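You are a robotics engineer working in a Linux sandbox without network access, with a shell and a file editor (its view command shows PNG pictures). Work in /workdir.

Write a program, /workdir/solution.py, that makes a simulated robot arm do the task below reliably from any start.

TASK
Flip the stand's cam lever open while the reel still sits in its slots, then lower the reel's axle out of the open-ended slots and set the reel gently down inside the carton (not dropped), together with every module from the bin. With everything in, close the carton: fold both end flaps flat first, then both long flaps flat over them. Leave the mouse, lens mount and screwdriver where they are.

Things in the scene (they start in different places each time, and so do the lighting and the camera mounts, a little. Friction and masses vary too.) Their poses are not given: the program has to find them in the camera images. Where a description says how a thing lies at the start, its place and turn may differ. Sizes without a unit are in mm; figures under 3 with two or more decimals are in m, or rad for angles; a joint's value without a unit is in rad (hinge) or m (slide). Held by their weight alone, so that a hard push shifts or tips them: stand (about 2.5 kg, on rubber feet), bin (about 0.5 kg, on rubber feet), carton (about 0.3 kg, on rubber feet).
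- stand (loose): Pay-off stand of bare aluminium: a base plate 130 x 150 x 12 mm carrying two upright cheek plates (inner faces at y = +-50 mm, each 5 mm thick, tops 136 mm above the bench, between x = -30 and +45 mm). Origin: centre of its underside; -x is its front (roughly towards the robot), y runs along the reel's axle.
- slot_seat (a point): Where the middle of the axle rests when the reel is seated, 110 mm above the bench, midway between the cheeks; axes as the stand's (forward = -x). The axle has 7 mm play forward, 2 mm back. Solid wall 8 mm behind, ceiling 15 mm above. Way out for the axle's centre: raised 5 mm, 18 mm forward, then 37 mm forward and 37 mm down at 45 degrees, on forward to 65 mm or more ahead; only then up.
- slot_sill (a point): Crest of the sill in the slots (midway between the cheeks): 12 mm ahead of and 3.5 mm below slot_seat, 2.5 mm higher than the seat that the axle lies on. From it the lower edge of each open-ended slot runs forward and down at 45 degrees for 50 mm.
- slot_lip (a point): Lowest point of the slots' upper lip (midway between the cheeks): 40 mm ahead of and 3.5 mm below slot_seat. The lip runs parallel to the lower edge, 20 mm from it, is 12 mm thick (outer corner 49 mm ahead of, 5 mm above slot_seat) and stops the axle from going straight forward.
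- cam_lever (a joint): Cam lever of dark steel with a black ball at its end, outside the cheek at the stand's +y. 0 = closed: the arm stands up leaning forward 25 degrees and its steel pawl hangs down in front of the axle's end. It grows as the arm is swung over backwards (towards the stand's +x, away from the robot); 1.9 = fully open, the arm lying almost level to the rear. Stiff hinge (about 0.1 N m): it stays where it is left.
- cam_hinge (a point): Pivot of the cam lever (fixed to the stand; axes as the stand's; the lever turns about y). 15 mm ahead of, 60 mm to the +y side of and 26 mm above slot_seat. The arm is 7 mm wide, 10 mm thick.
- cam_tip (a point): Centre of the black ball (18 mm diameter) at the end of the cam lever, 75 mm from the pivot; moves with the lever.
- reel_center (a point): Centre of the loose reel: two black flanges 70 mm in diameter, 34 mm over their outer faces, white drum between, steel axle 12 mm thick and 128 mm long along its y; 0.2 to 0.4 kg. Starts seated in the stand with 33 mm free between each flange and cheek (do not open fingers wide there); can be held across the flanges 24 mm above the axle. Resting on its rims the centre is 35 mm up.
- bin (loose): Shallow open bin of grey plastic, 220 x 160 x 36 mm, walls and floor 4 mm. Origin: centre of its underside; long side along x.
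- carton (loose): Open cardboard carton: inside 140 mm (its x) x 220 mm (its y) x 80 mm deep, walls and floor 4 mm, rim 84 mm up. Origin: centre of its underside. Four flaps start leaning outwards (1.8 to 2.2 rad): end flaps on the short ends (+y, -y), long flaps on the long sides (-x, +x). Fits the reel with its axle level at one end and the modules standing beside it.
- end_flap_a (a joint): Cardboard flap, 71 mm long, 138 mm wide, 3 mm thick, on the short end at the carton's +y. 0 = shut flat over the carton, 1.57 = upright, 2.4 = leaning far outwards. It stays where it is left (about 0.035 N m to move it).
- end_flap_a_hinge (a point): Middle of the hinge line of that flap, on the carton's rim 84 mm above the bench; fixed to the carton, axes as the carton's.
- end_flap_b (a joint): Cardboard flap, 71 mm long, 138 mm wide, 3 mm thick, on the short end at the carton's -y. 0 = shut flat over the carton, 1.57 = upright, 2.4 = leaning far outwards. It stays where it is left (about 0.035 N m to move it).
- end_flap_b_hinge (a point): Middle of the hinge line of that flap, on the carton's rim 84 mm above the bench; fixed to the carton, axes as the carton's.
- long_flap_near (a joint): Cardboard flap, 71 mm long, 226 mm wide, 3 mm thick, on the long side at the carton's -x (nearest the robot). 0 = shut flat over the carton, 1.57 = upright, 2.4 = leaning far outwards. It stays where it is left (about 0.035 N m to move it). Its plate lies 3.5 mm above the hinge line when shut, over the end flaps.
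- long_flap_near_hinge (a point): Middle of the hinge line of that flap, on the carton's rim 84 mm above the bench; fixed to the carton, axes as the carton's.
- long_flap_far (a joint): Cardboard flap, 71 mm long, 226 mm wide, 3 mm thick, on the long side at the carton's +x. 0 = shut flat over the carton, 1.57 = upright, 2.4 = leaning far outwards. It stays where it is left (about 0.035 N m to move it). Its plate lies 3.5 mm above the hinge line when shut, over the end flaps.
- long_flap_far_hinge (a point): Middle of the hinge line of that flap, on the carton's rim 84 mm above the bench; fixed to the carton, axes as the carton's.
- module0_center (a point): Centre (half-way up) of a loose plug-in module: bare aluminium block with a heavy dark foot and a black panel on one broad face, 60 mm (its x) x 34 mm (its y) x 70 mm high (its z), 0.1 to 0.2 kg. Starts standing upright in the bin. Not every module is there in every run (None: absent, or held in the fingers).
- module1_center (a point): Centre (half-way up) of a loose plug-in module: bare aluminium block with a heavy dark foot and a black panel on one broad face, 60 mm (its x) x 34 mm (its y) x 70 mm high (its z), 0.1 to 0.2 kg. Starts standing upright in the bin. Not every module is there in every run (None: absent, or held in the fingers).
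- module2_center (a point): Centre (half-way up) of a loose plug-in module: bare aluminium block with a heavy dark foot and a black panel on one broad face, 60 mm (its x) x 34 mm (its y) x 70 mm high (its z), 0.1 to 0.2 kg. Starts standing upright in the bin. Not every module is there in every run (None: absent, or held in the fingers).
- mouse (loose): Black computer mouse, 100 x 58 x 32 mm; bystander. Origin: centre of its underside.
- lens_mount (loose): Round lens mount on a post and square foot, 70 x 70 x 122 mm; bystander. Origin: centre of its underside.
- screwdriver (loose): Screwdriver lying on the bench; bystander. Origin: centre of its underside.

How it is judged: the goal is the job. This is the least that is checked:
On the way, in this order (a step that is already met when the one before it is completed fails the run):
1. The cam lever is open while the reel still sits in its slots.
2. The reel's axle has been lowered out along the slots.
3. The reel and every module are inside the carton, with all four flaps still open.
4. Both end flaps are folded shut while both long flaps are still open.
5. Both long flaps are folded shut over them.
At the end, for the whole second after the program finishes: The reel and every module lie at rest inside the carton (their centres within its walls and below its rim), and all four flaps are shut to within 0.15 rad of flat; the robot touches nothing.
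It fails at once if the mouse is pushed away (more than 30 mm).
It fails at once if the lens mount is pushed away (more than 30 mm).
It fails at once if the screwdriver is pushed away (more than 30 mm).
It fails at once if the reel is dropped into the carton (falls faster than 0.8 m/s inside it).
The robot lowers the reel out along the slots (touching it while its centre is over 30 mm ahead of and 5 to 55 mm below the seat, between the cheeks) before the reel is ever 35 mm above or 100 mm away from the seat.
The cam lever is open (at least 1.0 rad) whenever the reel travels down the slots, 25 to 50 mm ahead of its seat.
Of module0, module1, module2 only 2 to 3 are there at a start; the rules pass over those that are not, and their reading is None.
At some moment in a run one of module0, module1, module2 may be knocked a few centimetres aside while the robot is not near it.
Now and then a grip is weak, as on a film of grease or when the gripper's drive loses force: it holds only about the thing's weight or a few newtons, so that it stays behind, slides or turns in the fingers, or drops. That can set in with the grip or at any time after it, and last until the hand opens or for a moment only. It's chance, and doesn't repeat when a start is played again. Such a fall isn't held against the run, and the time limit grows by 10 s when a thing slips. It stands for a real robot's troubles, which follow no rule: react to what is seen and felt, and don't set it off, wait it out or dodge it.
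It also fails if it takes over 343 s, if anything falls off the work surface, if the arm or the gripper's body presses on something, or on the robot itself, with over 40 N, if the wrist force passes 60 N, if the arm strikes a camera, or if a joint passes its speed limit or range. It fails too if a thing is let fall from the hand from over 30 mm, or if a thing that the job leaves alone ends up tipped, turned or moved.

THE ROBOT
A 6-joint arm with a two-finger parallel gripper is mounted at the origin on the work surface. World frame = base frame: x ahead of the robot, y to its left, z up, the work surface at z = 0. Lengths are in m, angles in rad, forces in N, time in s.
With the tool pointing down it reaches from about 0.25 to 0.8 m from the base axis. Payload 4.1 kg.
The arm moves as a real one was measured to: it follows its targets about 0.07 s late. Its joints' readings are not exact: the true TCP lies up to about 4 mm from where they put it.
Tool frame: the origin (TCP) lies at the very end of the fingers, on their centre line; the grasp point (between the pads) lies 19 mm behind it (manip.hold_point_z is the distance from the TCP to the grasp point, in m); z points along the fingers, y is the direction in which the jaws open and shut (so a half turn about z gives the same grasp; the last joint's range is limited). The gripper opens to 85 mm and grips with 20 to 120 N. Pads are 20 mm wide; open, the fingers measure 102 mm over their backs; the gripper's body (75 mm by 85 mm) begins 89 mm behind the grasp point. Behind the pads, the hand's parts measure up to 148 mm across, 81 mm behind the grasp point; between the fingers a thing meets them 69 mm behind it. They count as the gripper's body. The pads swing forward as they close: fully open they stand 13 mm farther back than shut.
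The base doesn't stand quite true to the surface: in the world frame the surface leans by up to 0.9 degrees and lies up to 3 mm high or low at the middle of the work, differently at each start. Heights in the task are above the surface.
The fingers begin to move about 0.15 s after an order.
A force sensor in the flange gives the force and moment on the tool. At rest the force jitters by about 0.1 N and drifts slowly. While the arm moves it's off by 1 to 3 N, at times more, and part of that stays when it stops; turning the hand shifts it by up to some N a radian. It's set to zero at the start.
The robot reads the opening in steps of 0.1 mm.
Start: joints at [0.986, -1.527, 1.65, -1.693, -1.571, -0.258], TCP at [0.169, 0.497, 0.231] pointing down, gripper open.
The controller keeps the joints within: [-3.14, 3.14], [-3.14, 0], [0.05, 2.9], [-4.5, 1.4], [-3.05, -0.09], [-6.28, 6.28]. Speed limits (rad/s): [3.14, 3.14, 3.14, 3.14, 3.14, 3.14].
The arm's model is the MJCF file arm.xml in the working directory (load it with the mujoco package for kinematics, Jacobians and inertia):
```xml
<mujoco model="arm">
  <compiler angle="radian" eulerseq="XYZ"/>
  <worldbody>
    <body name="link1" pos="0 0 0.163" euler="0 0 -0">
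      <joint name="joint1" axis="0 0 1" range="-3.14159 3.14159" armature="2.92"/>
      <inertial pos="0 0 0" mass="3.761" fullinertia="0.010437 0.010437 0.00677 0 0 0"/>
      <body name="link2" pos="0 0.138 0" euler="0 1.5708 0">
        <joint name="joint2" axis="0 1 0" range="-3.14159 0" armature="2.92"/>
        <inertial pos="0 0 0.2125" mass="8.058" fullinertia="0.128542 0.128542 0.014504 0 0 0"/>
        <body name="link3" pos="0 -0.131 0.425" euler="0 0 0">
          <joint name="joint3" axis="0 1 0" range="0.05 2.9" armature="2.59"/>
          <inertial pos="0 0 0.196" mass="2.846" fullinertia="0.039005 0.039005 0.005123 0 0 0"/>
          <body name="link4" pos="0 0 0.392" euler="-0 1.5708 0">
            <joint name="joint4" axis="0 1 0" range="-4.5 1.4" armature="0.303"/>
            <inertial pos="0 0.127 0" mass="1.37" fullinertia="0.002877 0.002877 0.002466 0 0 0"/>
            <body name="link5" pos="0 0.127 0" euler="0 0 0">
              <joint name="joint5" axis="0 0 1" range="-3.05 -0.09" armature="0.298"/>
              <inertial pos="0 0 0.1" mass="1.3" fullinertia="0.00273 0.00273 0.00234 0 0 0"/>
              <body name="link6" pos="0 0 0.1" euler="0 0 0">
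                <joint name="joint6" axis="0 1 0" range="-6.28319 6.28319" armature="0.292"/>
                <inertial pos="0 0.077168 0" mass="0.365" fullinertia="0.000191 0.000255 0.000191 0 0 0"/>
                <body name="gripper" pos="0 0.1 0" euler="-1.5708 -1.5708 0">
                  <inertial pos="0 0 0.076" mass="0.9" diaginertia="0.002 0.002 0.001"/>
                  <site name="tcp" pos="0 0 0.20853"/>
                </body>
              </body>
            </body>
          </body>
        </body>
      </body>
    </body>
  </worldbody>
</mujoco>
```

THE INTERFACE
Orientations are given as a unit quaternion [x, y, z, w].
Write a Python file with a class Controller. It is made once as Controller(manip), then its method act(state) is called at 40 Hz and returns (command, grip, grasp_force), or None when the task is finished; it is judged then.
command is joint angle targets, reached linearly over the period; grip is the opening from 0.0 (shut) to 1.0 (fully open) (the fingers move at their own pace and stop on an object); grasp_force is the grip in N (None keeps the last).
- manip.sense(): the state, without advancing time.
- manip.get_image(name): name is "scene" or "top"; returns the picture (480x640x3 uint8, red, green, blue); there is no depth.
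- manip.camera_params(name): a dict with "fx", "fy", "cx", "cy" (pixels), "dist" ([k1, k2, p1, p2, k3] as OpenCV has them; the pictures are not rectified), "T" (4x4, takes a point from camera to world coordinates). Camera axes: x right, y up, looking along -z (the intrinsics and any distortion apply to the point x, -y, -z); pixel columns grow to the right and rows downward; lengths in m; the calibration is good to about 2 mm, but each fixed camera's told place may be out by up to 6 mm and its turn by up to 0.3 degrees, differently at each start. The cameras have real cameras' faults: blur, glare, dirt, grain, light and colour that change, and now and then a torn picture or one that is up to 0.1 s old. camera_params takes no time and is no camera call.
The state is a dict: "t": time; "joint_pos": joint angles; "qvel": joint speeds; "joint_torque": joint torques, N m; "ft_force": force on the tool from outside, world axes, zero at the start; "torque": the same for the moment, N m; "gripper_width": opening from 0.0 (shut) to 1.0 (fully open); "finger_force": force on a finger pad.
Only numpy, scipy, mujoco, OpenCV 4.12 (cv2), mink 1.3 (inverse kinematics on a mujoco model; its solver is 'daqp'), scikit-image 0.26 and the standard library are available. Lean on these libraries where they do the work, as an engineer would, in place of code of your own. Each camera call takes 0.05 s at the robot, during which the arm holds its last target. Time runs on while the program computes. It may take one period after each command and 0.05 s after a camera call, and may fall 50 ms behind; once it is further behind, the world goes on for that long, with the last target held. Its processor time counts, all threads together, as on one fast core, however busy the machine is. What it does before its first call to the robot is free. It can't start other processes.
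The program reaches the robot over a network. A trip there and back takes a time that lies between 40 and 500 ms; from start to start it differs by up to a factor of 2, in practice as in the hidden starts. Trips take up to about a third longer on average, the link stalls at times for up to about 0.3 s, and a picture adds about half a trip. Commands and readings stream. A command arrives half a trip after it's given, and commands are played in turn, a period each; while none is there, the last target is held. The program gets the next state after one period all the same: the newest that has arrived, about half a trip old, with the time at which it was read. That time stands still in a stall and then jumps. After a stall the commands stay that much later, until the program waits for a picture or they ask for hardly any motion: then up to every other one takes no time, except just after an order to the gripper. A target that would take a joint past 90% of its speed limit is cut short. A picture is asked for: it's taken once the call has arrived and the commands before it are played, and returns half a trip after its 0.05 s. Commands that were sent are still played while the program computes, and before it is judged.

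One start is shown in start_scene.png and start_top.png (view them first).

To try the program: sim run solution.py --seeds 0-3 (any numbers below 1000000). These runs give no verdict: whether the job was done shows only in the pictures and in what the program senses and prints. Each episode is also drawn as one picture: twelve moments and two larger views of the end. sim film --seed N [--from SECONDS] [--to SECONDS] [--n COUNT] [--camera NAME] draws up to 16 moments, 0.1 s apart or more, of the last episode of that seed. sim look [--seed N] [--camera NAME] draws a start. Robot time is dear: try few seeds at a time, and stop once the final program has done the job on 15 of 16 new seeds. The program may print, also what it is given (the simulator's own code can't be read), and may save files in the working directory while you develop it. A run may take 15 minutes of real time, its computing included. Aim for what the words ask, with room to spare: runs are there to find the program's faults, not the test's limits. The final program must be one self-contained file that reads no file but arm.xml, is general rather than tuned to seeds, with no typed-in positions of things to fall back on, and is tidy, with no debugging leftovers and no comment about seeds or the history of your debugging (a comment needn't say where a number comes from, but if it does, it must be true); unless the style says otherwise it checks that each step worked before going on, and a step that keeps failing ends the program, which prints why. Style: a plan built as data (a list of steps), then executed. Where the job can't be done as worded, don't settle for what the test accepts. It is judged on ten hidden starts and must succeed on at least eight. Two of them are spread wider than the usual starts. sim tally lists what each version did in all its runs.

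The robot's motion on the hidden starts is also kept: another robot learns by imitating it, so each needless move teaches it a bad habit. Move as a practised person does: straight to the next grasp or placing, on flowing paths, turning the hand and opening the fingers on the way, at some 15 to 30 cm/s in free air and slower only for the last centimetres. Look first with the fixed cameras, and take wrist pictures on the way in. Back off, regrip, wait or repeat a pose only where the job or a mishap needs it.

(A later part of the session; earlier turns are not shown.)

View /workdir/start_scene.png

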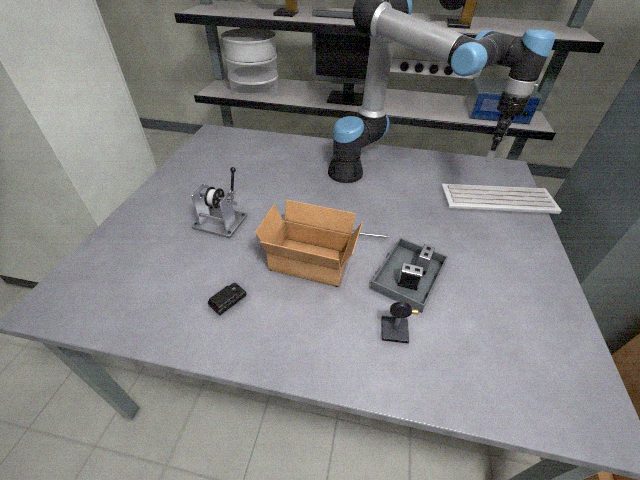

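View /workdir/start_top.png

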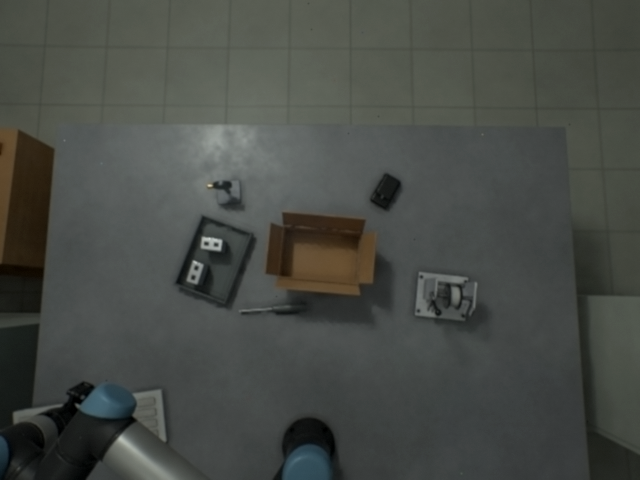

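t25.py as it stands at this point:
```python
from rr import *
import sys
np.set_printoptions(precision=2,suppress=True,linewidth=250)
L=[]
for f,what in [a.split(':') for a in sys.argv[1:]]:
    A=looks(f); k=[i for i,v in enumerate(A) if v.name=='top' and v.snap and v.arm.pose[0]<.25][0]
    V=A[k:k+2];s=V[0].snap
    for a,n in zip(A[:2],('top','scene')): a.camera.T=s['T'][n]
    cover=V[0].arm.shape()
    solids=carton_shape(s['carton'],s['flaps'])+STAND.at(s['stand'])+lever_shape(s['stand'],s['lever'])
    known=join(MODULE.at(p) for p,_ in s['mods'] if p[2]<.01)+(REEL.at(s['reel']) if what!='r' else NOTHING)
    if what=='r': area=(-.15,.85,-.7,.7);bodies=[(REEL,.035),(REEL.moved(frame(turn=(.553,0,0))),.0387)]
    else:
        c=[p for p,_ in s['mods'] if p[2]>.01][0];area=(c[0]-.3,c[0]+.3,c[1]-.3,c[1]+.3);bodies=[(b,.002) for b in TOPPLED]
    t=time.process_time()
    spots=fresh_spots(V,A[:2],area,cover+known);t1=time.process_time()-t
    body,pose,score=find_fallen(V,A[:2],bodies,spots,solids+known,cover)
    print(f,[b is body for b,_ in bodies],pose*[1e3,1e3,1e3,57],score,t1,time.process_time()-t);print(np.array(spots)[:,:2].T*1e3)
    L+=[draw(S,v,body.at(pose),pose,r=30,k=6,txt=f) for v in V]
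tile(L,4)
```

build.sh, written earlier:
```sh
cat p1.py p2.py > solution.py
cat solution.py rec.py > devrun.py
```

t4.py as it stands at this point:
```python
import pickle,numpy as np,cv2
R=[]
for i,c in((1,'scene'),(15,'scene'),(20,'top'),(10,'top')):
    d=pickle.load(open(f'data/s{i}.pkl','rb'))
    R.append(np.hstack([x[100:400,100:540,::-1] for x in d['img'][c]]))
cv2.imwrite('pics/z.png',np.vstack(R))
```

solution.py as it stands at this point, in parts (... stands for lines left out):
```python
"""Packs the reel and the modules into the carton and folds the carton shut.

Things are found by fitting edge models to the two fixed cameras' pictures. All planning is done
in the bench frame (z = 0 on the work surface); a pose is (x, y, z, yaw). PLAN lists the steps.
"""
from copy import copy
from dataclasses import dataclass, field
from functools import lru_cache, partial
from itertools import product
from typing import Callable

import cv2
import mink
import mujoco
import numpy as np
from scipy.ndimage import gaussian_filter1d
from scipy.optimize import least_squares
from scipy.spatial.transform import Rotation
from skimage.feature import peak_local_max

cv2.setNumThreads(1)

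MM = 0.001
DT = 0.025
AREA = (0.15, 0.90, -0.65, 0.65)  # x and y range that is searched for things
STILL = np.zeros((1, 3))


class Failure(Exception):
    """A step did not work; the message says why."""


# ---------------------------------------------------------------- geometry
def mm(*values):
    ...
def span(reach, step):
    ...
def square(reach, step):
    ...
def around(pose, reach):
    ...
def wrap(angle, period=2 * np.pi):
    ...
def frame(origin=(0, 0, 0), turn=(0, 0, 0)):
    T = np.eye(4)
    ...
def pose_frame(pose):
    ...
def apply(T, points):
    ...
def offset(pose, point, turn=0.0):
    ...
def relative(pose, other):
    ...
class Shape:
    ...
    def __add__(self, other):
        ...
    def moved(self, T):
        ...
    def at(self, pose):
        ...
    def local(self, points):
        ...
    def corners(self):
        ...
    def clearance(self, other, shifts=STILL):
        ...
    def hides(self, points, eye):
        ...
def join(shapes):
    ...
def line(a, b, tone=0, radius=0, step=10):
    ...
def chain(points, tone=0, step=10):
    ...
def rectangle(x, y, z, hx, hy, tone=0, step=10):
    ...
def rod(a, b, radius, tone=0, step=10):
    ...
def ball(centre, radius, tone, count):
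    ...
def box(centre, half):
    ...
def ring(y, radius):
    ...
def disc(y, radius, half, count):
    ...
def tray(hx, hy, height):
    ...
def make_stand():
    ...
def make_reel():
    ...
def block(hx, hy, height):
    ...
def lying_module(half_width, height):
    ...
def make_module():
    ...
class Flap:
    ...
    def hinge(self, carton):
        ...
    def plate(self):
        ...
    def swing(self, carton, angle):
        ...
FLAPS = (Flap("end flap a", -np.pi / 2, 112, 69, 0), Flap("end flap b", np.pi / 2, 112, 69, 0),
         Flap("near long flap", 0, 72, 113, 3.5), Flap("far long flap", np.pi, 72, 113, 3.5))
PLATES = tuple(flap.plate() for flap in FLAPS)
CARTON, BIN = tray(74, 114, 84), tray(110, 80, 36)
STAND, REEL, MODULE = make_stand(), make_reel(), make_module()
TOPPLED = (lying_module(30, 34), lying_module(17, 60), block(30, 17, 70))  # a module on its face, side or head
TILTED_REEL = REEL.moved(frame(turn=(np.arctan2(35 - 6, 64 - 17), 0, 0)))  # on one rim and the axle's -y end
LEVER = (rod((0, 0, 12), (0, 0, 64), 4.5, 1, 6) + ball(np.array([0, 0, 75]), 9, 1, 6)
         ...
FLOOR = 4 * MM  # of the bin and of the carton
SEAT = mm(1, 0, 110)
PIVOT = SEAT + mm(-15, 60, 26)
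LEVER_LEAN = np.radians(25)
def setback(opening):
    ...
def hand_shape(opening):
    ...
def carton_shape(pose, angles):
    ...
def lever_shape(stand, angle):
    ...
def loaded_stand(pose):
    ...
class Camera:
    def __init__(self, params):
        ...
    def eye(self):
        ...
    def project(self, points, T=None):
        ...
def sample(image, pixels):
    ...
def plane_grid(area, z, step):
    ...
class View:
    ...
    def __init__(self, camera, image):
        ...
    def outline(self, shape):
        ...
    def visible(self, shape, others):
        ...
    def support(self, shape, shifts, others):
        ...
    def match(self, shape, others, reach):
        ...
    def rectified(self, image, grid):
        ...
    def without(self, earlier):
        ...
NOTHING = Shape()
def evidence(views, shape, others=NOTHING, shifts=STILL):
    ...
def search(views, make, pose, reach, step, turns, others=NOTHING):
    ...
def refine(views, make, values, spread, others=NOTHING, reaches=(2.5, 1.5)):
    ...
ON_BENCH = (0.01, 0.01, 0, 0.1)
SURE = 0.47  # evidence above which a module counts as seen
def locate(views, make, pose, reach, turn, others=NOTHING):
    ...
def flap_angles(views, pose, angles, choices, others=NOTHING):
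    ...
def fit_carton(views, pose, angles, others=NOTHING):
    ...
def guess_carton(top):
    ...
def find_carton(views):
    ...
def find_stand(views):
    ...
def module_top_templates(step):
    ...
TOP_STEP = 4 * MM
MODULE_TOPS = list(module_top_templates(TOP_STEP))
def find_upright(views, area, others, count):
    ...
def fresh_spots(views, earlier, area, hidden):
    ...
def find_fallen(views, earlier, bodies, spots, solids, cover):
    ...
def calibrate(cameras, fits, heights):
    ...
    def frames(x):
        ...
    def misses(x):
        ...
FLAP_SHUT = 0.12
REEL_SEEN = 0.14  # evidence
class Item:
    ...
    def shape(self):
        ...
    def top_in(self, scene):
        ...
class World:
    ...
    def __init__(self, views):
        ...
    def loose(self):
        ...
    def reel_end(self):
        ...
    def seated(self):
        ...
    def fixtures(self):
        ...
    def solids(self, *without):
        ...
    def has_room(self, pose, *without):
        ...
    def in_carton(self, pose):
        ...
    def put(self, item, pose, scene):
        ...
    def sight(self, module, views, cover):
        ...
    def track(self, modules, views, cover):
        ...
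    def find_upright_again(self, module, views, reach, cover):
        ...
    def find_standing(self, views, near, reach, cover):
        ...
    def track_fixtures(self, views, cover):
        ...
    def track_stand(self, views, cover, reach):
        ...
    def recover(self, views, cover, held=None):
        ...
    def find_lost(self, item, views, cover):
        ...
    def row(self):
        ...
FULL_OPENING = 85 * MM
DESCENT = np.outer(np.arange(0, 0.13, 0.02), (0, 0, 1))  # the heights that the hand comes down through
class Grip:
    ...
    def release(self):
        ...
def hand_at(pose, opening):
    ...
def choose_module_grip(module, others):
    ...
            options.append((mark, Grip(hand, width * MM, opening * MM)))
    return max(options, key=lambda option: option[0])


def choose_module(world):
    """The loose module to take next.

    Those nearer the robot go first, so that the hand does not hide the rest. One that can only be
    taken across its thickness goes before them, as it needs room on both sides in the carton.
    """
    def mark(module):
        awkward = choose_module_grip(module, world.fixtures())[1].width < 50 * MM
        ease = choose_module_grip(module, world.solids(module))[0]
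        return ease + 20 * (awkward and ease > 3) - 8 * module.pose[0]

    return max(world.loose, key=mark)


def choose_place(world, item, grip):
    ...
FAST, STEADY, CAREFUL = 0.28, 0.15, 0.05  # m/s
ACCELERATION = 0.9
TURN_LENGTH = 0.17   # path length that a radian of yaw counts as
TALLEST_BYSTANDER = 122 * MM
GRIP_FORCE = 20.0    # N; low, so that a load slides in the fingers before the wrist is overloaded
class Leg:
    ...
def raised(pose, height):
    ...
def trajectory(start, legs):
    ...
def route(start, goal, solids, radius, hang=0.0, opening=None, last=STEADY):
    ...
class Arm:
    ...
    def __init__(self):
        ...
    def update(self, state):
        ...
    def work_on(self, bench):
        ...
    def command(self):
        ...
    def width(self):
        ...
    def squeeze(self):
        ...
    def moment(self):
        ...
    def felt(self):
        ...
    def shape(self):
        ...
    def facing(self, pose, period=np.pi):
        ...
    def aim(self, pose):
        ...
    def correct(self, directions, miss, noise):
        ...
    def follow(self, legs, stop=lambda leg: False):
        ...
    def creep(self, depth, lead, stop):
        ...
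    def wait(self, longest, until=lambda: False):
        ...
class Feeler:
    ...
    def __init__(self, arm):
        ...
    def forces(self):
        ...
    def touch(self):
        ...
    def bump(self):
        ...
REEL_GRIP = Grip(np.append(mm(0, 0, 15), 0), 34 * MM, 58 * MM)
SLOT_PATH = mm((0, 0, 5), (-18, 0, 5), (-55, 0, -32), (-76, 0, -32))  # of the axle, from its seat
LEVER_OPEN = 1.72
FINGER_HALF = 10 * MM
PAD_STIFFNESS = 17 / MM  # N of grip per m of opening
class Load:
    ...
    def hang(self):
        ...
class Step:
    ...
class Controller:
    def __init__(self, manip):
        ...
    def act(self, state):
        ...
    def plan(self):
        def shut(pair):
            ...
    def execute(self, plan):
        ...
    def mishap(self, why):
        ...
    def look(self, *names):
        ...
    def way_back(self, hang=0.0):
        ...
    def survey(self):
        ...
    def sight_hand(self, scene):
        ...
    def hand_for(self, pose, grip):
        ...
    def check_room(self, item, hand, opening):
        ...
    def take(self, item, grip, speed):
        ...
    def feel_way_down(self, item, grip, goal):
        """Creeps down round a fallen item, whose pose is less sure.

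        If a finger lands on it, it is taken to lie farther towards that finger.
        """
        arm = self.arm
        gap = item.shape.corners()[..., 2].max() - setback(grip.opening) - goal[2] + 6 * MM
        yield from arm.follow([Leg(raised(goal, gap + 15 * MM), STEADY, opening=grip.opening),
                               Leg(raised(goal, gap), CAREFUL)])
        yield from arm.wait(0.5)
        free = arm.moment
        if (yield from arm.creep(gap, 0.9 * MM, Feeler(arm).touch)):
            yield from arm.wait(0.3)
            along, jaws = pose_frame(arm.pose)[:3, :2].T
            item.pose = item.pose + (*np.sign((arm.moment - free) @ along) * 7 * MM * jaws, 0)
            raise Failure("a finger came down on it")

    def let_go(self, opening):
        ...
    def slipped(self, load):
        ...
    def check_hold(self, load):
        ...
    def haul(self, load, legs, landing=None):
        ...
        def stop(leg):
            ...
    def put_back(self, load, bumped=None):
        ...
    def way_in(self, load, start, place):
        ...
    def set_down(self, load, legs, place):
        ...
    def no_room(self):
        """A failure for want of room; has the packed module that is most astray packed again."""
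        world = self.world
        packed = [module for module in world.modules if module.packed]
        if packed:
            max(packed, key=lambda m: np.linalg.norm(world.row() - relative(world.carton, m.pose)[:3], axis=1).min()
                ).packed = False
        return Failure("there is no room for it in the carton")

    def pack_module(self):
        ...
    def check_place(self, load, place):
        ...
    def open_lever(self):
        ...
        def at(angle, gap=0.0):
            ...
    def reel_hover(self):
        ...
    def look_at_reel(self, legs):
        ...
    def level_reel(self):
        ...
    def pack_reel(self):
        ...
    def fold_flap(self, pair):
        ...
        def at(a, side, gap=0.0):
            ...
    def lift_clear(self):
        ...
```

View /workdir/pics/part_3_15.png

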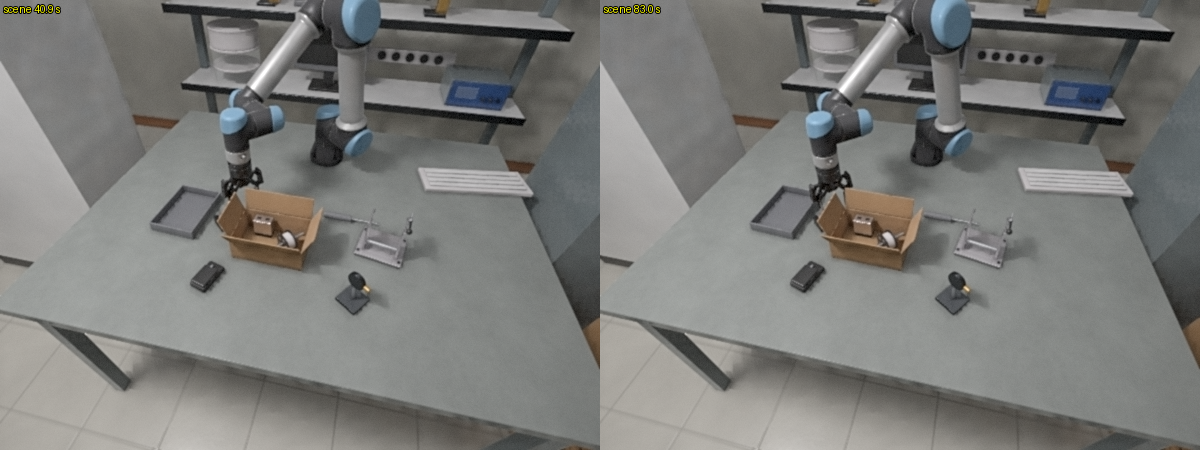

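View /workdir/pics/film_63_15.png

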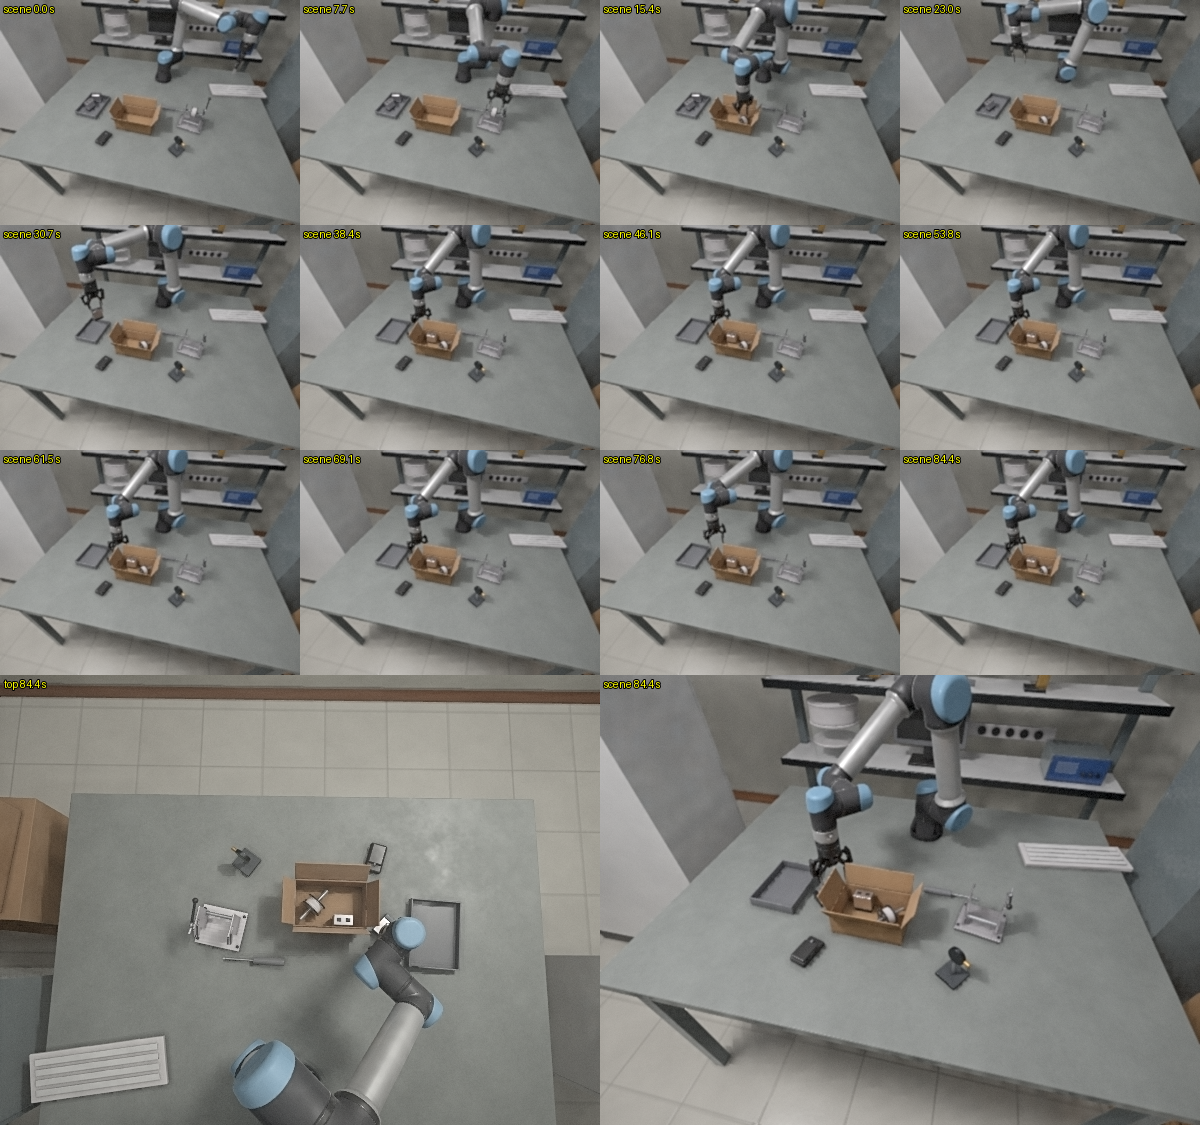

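```bash
cd /workdir && export OMP_NUM_THREADS=1 OPENBLAS_NUM_THREADS=1 && python - <<'E'
s=open('p2.py').read()
def rep(a,b):
    global s
    assert s.count(a)==1,(s.count(a),a); s=s.replace(a,b)
rep('* 7 * MM * jaws','* 12 * MM * jaws')
rep('''    Those nearer the robot go first, so that the hand does not hide the rest. One that can only be
    taken across its thickness goes before them, as it needs room on both sides in the carton.
''','''    Those nearer the robot go first, so that the hand does not hide the rest. One that has fallen or
    can only be taken across its thickness goes before them, as it needs more room in the carton.
''')
rep("awkward = choose_module_grip(module, world.fixtures())[1].width < 50 * MM","awkward = module.fallen or choose_module_grip(module, world.fixtures())[1].width < 50 * MM")
open('p2.py','w').write(s)
s=open('p1.py').read()
rep('''in the bench frame (z = 0 on the work surface); a pose is (x, y, z, yaw). PLAN lists the steps.
''','''in the bench frame (z = 0 on the work surface); a pose is (x, y, z, yaw). `Controller.plan` lists
the steps and `Controller.execute` runs them.
''')
open('p1.py','w').write(s)
E
sh build.sh; awk 'length>120{print FILENAME":"FNR": "$0}' p1.py p2.py; python -m pyflakes solution.py 2>&1 | head; python - <<'E'
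import re,ast
s=open('/workdir/solution.py').read()
t=ast.parse(s)
names=[n.name for n in ast.walk(t) if isinstance(n,(ast.FunctionDef,ast.ClassDef))]+[a.asname or a.name for n in t.body if isinstance(n,(ast.Import,ast.ImportFrom)) for a in n.names]+[x.id for n in t.body if isinstance(n,ast.Assign) for g in n.targets for x in ast.walk(g) if isinstance(x,ast.Name)]
print([n for n in names if len(re.findall(r'\b'+n+r'\b',s))<2])
E
for f in dA dB dC dD; do l=$(tail -n1 $f.py); cat devrun.py drop.py > $f.py; echo "$l" >> $f.py; done
sim run dA.py --seeds 15,21,22 2>&1 | grep -v " miss "
```

```text
p1.py:519:     spots = [np.tanh(4 * (cv2.GaussianBlur(v.light, (0, 0), 1.5) - cv2.GaussianBlur(v.light, (0, 0), 4))) for v in views]
p1.py:543:         picture = (top & ~socket) / (top & ~socket).sum() - 0.5 * socket / socket.sum() - 0.5 * (ground & ~top) / (ground & ~top).sum()
p1.py:565:             if seen.max() > SURE and all(np.linalg.norm((poses - other)[:, :2], axis=1).max() > 25 * MM for other, _ in found):
p2.py:432:             self.joints.integrate_inplace(mink.solve_ik(self.joints, [self.task], DT, "daqp", 1e-8, limits=self.limits), DT)
p2.py:554:             Step("level a fallen reel", self.level_reel, lambda: self.world.reel.body is REEL or self.world.reel.packed),
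p2.py:850:             yield from self.look_at_reel(route(arm.pose, self.reel_hover(), world.solids(), 55 * MM, opening=REEL_GRIP.opening))
['__add__', 'act']
seed 15: ran (78.3 s, 7.85 s of it while the program computed)
  peaks (forces smoothed over 0.04 s; joint_speed as a share of its limit): {'wrist_N': 23.07, 'joint_speed': 0.48}
  printed:
    runs/2793060190
      DROP 19.9 [ 433. -395.  189.  178.]
    20.4 s, pack the modules: it slipped out of the fingers
    32.2 s, pack the modules: a finger came down on it
    51.4 s: a module has moved in the carton
    Done: the carton is packed and shut.
seed 21: ran (56.85 s, 2.72 s of it while the program computed)
  peaks (forces smoothed over 0.04 s; joint_speed as a share of its limit): {'wrist_N': 19.17, 'joint_speed': 0.46}
  printed:
    runs/2793584958
      DROP 19.0 [ 372. -306.  185. -457.]
    19.4 s, pack the modules: it slipped out of the fingers
    Done: the carton is packed and shut.
seed 22: ran (45.67 s, 4.83 s of it while the program computed)
  peaks (forces smoothed over 0.04 s; joint_speed as a share of its limit): {'wrist_N': 23.33, 'joint_speed': 0.44}
  printed:
    runs/2793061323
      DROP 21.6 [371. 221. 189. 278.]
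    22.1 s, pack the modules: it slipped out of the fingers
    44.1 s, pack the modules: there is no room for the fingers
    44.1 s, pack the modules: there is no room for the fingers
    44.1 s, pack the modules: there is no room for the fingers
    44.1 s, pack the modules: there is no room for the fingers
    44.1 s, pack the modules: there is no room for the fingers
    44.1 s, pack the modules: there is no room for the fingers
    44.1 s, pack the modules: there is no room for the fingers
    Stopped: could not pack the modules: there is no room for the fingers.
seed 15 drawn, picture: /workdir/pics/film_67_15.png
seed 21 drawn, picture: /workdir/pics/film_67_21.png
seed 22 drawn, picture: /workdir/pics/film_67_22.png
3 run
```

```bash
cd /workdir && cat > ends.py <<'E'
import cv2,sys,numpy as np
L=[]
for f in sys.argv[1:]:
    im=cv2.imread(f);a=im[830:1030,150:480];b=im[790:990,740:1070]
    t=np.hstack([a,b]).copy();cv2.putText(t,f.split('_')[-1][:-4],(3,18),0,.6,(0,255,255),2);L.append(t)
L+=[L[0]*0]*(len(L)%2)
cv2.imwrite('pics/z.png',np.vstack([np.hstack(L[i:i+2]) for i in range(0,len(L),2)]))
E
python t25.py 2793061323:m; cp pics/z.png pics/y.png; python ends.py pics/film_67_15.png pics/film_67_21.png pics/film_67_22.png
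```

View /workdir/pics/z.png

View /workdir/pics/y.png

```text
2793061323 [False, True, False] [445.65  79.6    2.   142.17] 0.4150727994157547 0.5298106630000001 6.150304229000001
[[ 535.51  427.51  169.51  193.51  289.51  565.51  385.51]
 [-127.15   88.85  244.85  334.85  220.85  -31.15  100.85]]
```

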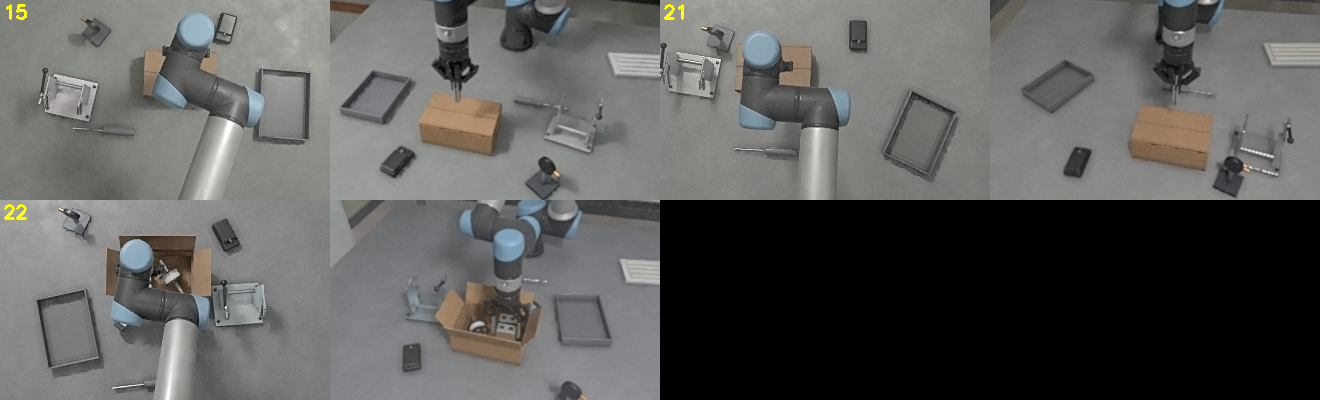

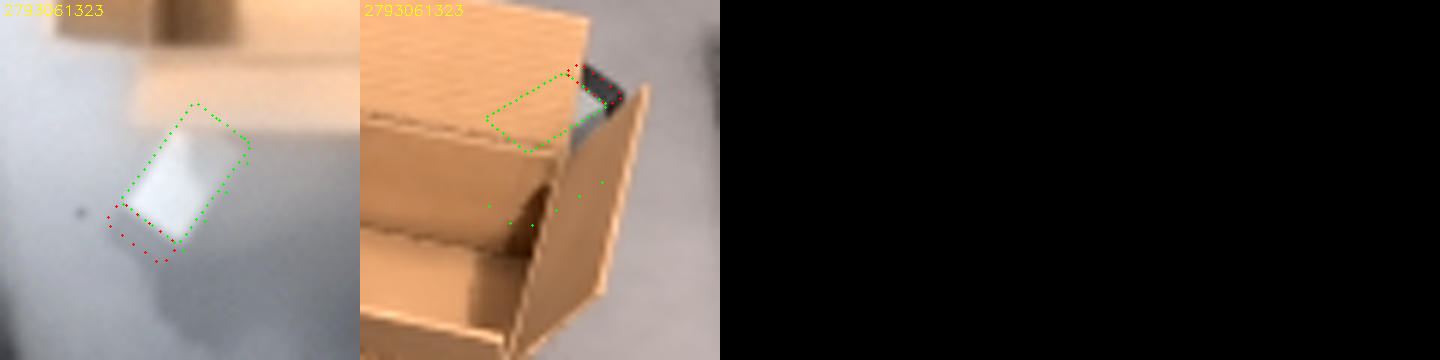

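```bash
cd /workdir && export OMP_NUM_THREADS=1 OPENBLAS_NUM_THREADS=1 && python - <<'E'
s=open('p1.py').read()
def rep(a,b):
    global s
    assert s.count(a)==1,(s.count(a),a); s=s.replace(a,b)
rep('''    spots = [np.tanh(4 * (cv2.GaussianBlur(v.light, (0, 0), 1.5) - cv2.GaussianBlur(v.light, (0, 0), 4))) for v in views]
''','''    spots = [np.tanh(4 * (cv2.GaussianBlur(v.light, (0, 0), 1.5) - cv2.GaussianBlur(v.light, (0, 0), 4)))
             for v in views]
''')
rep('''        picture = (top & ~socket) / (top & ~socket).sum() - 0.5 * socket / socket.sum() - 0.5 * (ground & ~top) / (ground & ~top).sum()
''','''        parts = ((top & ~socket, 1), (socket, -0.5), (ground & ~top, -0.5))
        picture = sum(weight * part / part.sum() for part, weight in parts)
''')
rep('''            if seen.max() > SURE and all(np.linalg.norm((poses - other)[:, :2], axis=1).max() > 25 * MM for other, _ in found):
''','''            new = all(np.linalg.norm((poses - other)[:, :2], axis=1).max() > 25 * MM for other, _ in found)
            if new and seen.max() > SURE:
''')
rep('''STILL = np.zeros((1, 3))
''','''STILL = np.zeros((1, 3))  # no shift
''')
open('p1.py','w').write(s)
s=open('p2.py').read()
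rep('''            self.joints.integrate_inplace(mink.solve_ik(self.joints, [self.task], DT, "daqp", 1e-8, limits=self.limits), DT)
''','''            speeds = mink.solve_ik(self.joints, [self.task], DT, "daqp", 1e-8, limits=self.limits)
            self.joints.integrate_inplace(speeds, DT)
''')
rep('''            Step("level a fallen reel", self.level_reel, lambda: self.world.reel.body is REEL or self.world.reel.packed),
''','''            Step("level a fallen reel", self.level_reel,
                 lambda: self.world.reel.body is REEL or self.world.reel.packed),
''')
rep('''            yield from self.look_at_reel(route(arm.pose, self.reel_hover(), world.solids(), 55 * MM, opening=REEL_GRIP.opening))
''','''            legs = route(arm.pose, self.reel_hover(), world.solids(), 55 * MM, opening=REEL_GRIP.opening)
            yield from self.look_at_reel(legs)
''')
rep('''            max(packed, key=lambda m: np.linalg.norm(world.row() - relative(world.carton, m.pose)[:3], axis=1).min()
                ).packed = False
''','''            astray = [np.linalg.norm(world.row() - relative(world.carton, m.pose)[:3], axis=1).min() for m in packed]
            packed[np.argmax(astray)].packed = False
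''')
open('p2.py','w').write(s)
E
sh build.sh; awk 'length>120' solution.py; python fake.py 4 | tail -1; sim run solution.py --seeds 100-107
```

```text
4 46.775 vmax 1.05 [1.64, 0.53, 0.1, 0.18, 0.06, 0.08, 0.04, 0.09] [-44. -44.   4.  90.] [ 44. -44.   4.  90.] [  0. -44.   4.  90.] [  0.  48.  39. -47.] 11
seed 100: ran (48.31 s, 1.16 s of it while the program computed)
  peaks (forces smoothed over 0.04 s; joint_speed as a share of its limit): {'wrist_N': 21.1, 'joint_speed': 0.26}
  printed:
    Done: the carton is packed and shut.
seed 101: ran (57.22 s, 3.33 s of it while the program computed)
  peaks (forces smoothed over 0.04 s; joint_speed as a share of its limit): {'wrist_N': 17.96, 'joint_speed': 0.34}
  printed:
    32.5 s: a module has moved in the carton
    Done: the carton is packed and shut.
seed 102: ran (59.74 s, 1.34 s of it while the program computed)
  peaks (forces smoothed over 0.04 s; joint_speed as a share of its limit): {'wrist_N': 19.49, 'joint_speed': 0.38}
  printed:
    Done: the carton is packed and shut.
seed 103: stopped at 19.34 s: the force at the wrist passed 60 N (19.34 s, 5.08 s of it while the program computed)
  peaks (forces smoothed over 0.04 s; joint_speed as a share of its limit): {'wrist_N': 68.57, 'joint_speed': 0.32}
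  printed:
    6.9 s, open the cam lever: the lever stands at 0.20 rad
    10.8 s, open the cam lever: the reel is not in its seat
seed 104: ran (60.53 s, 1.72 s of it while the program computed)
  peaks (forces smoothed over 0.04 s; joint_speed as a share of its limit): {'wrist_N': 25.45, 'joint_speed': 0.37}
  printed:
    37.1 s: a module has moved in the carton
    Done: the carton is packed and shut.
seed 105: ran (64.91 s, 4.42 s of it while the program computed)
  peaks (forces smoothed over 0.04 s; joint_speed as a share of its limit): {'wrist_N': 22.8, 'joint_speed': 0.36}
  printed:
    12.0 s, pack the reel: it ran into something
    28.7 s, pack the modules: a module is no longer where it was
    Done: the carton is packed and shut.
seed 106: ran (53.93 s, 1.13 s of it while the program computed)
  peaks (forces smoothed over 0.04 s; joint_speed as a share of its limit): {'wrist_N': 17.96, 'joint_speed': 0.38}
  printed:
    Done: the carton is packed and shut.
seed 107: ran (60.58 s, 1.14 s of it while the program computed)
  peaks (forces smoothed over 0.04 s; joint_speed as a share of its limit): {'wrist_N': 23.95, 'joint_speed': 0.41}
  printed:
    Done: the carton is packed and shut.
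seed 100 drawn, picture: /workdir/pics/film_75_100.png
seed 101 drawn, picture: /workdir/pics/film_75_101.png
seed 102 drawn, picture: /workdir/pics/film_75_102.png
seed 103 drawn, picture: /workdir/pics/film_75_103.png
seed 104 drawn, picture: /workdir/pics/film_75_104.png
seed 105 drawn, picture: /workdir/pics/film_75_105.png
seed 106 drawn, picture: /workdir/pics/film_75_106.png
seed 107 drawn, picture: /workdir/pics/film_75_107.png
8 run
```

View /workdir/pics/film_75_103.png

View /workdir/pics/film_75_105.png

```bash
cd /workdir && cat grab.py; sim run devrun.py --seeds 103,105
```

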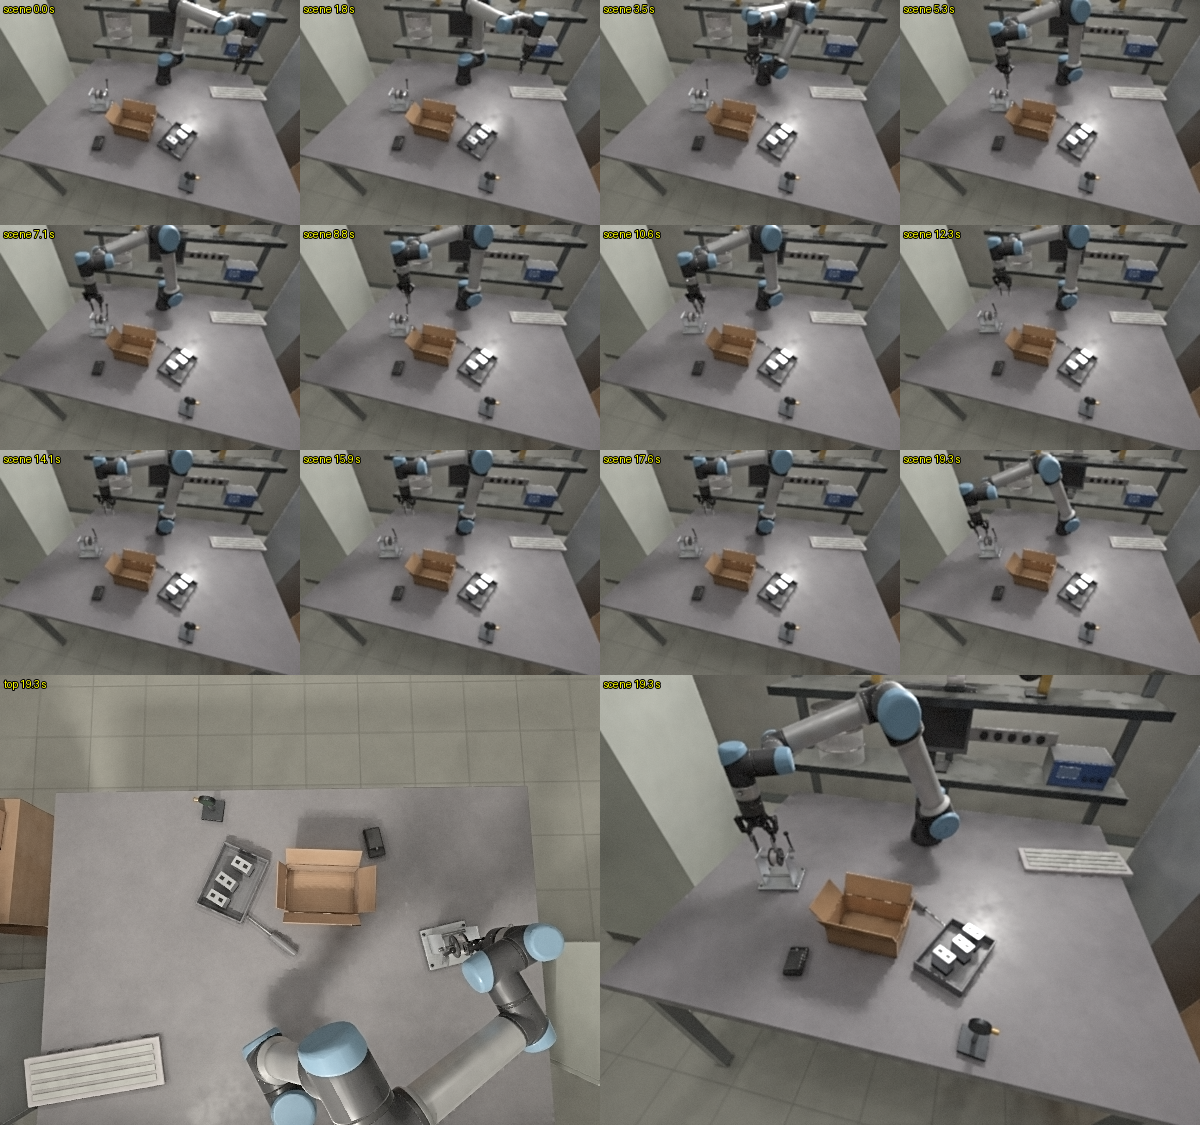

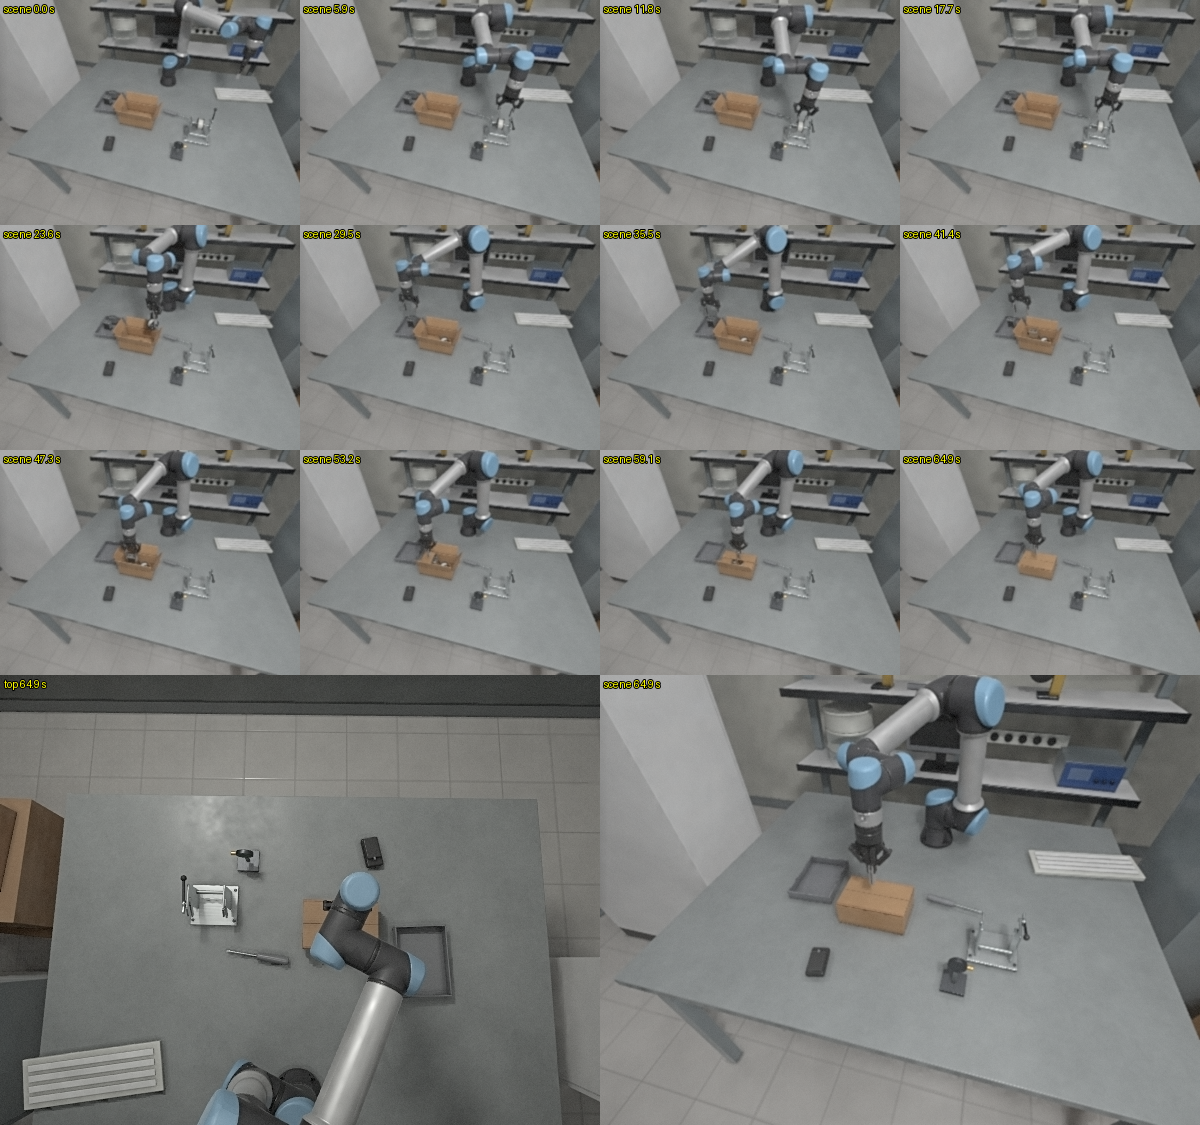

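```text
import numpy as np, pickle, time, os, glob
class Controller:
    def __init__(s, m):
        s.m=m; s.n=0
    def act(s, st):
        m=s.m
        d={'cam':{c:m.camera_params(c) for c in('scene','top')},'img':{'scene':[],'top':[]},'st':st}
        ts=[m.sense()['t']]
        for i in range(4):
            for c in('scene','top'):
                d['img'][c].append(m.get_image(c)); ts.append(m.sense()['t'])
        print(np.round(ts,3)); print(d['cam'], st, m.hold_point_z, [a for a in dir(m) if a[0]!='_'])
        k=len(glob.glob('data/g*.pkl'))
        pickle.dump(d,open('data/g_%d.pkl'%time.time_ns(),'wb'))
        return None
seed 103: stopped at 15.42 s: the program stopped with an error, or used up its computing time (15.42 s, 0.89 s of it while the program computed)
  peaks (forces smoothed over 0.04 s; joint_speed as a share of its limit): {'wrist_N': 38.81, 'joint_speed': 0.32}
  printed:
    numpy/lib/_function_base_impl.py:1309: RuntimeWarning: divide by zero encountered in divide
      a = -(dx2) / (dx1 * (dx1 + dx2))
    numpy/lib/_function_base_impl.py:1310: RuntimeWarning: divide by zero encountered in divide
      b = (dx2 - dx1) / (dx1 * dx2)
    numpy/lib/_function_base_impl.py:1311: RuntimeWarning: divide by zero encountered in divide
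      c = dx1 / (dx2 * (dx1 + dx2))
    numpy/lib/_function_base_impl.py:1317: RuntimeWarning: invalid value encountered in add
      out[tuple(slice1)] = a * f[tuple(slice2)] + b * f[tuple(slice3)] \
    Traceback (most recent call last):
      File "/workdir/devrun.py", line 1570, in act
        r=super().act(st); a=s.arm
      File "/workdir/devrun.py", line 1178, in act
        return None if next(self.job, "over") == "over" else self.arm.command
                       ~~~~^^^^^^^^^^^^^^^^^^
      File "/workdir/devrun.py", line 1200, in execute
        yield from step.run()
      File "/workdir/devrun.py", line 1233, in survey
        yield from self.arm.follow(self.way_back())
      File "/workdir/devrun.py", line 1077, in follow
        poses, owners = trajectory(self.pose, legs)
                        ~~~~~~~~~~^^^^^^^^^^^^^^^^^
      File "/workdir/devrun.py", line 960, in trajectory
        ticks = np.arange(-DT, times[-1] + 3 * DT, DT)
    ValueError: arange: cannot compute length
    runs/3347435159
      7.0 miss [ 3.3 -1.2] err [-4.3  2.8 -3.5]
    7.0 s, open the cam lever: the lever stands at 0.20 rad
      10.8 miss [0.9 0.3] err [-4.7  3.3 -3.4]
    13.3 s, pack the reel: no firm grip (27 mm, 0 N)
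    14.8 s, find the things: the reel is nowhere to be seen
seed 105: ran (48.41 s, 1.02 s of it while the program computed)
  peaks (forces smoothed over 0.04 s; joint_speed as a share of its limit): {'wrist_N': 23.85, 'joint_speed': 0.36}
  printed:
    runs/3347495812
      5.5 miss [2.6 4. ] err [-5.6  2.5  0.4]
      17.4 miss [-0.9 -2. ] err [-4.3  2.1 -0.8]
      25.6 miss [-0.7 -0.6] err [-3.7  1.8 -1.1]
      36.1 miss [-2.] err [-4.8  1.1 -3.1]
      39.5 miss [-1.1] err [-4.9  1.  -4. ]
      42.8 miss [0.2] err [-4.9  1.  -3.8]
      46.2 miss [0.2] err [-4.9  1.  -3.7]
    Done: the carton is packed and shut.
seed 103 drawn, picture: /workdir/pics/film_77_103.png
seed 105 drawn, picture: /workdir/pics/film_77_105.png
2 run
```

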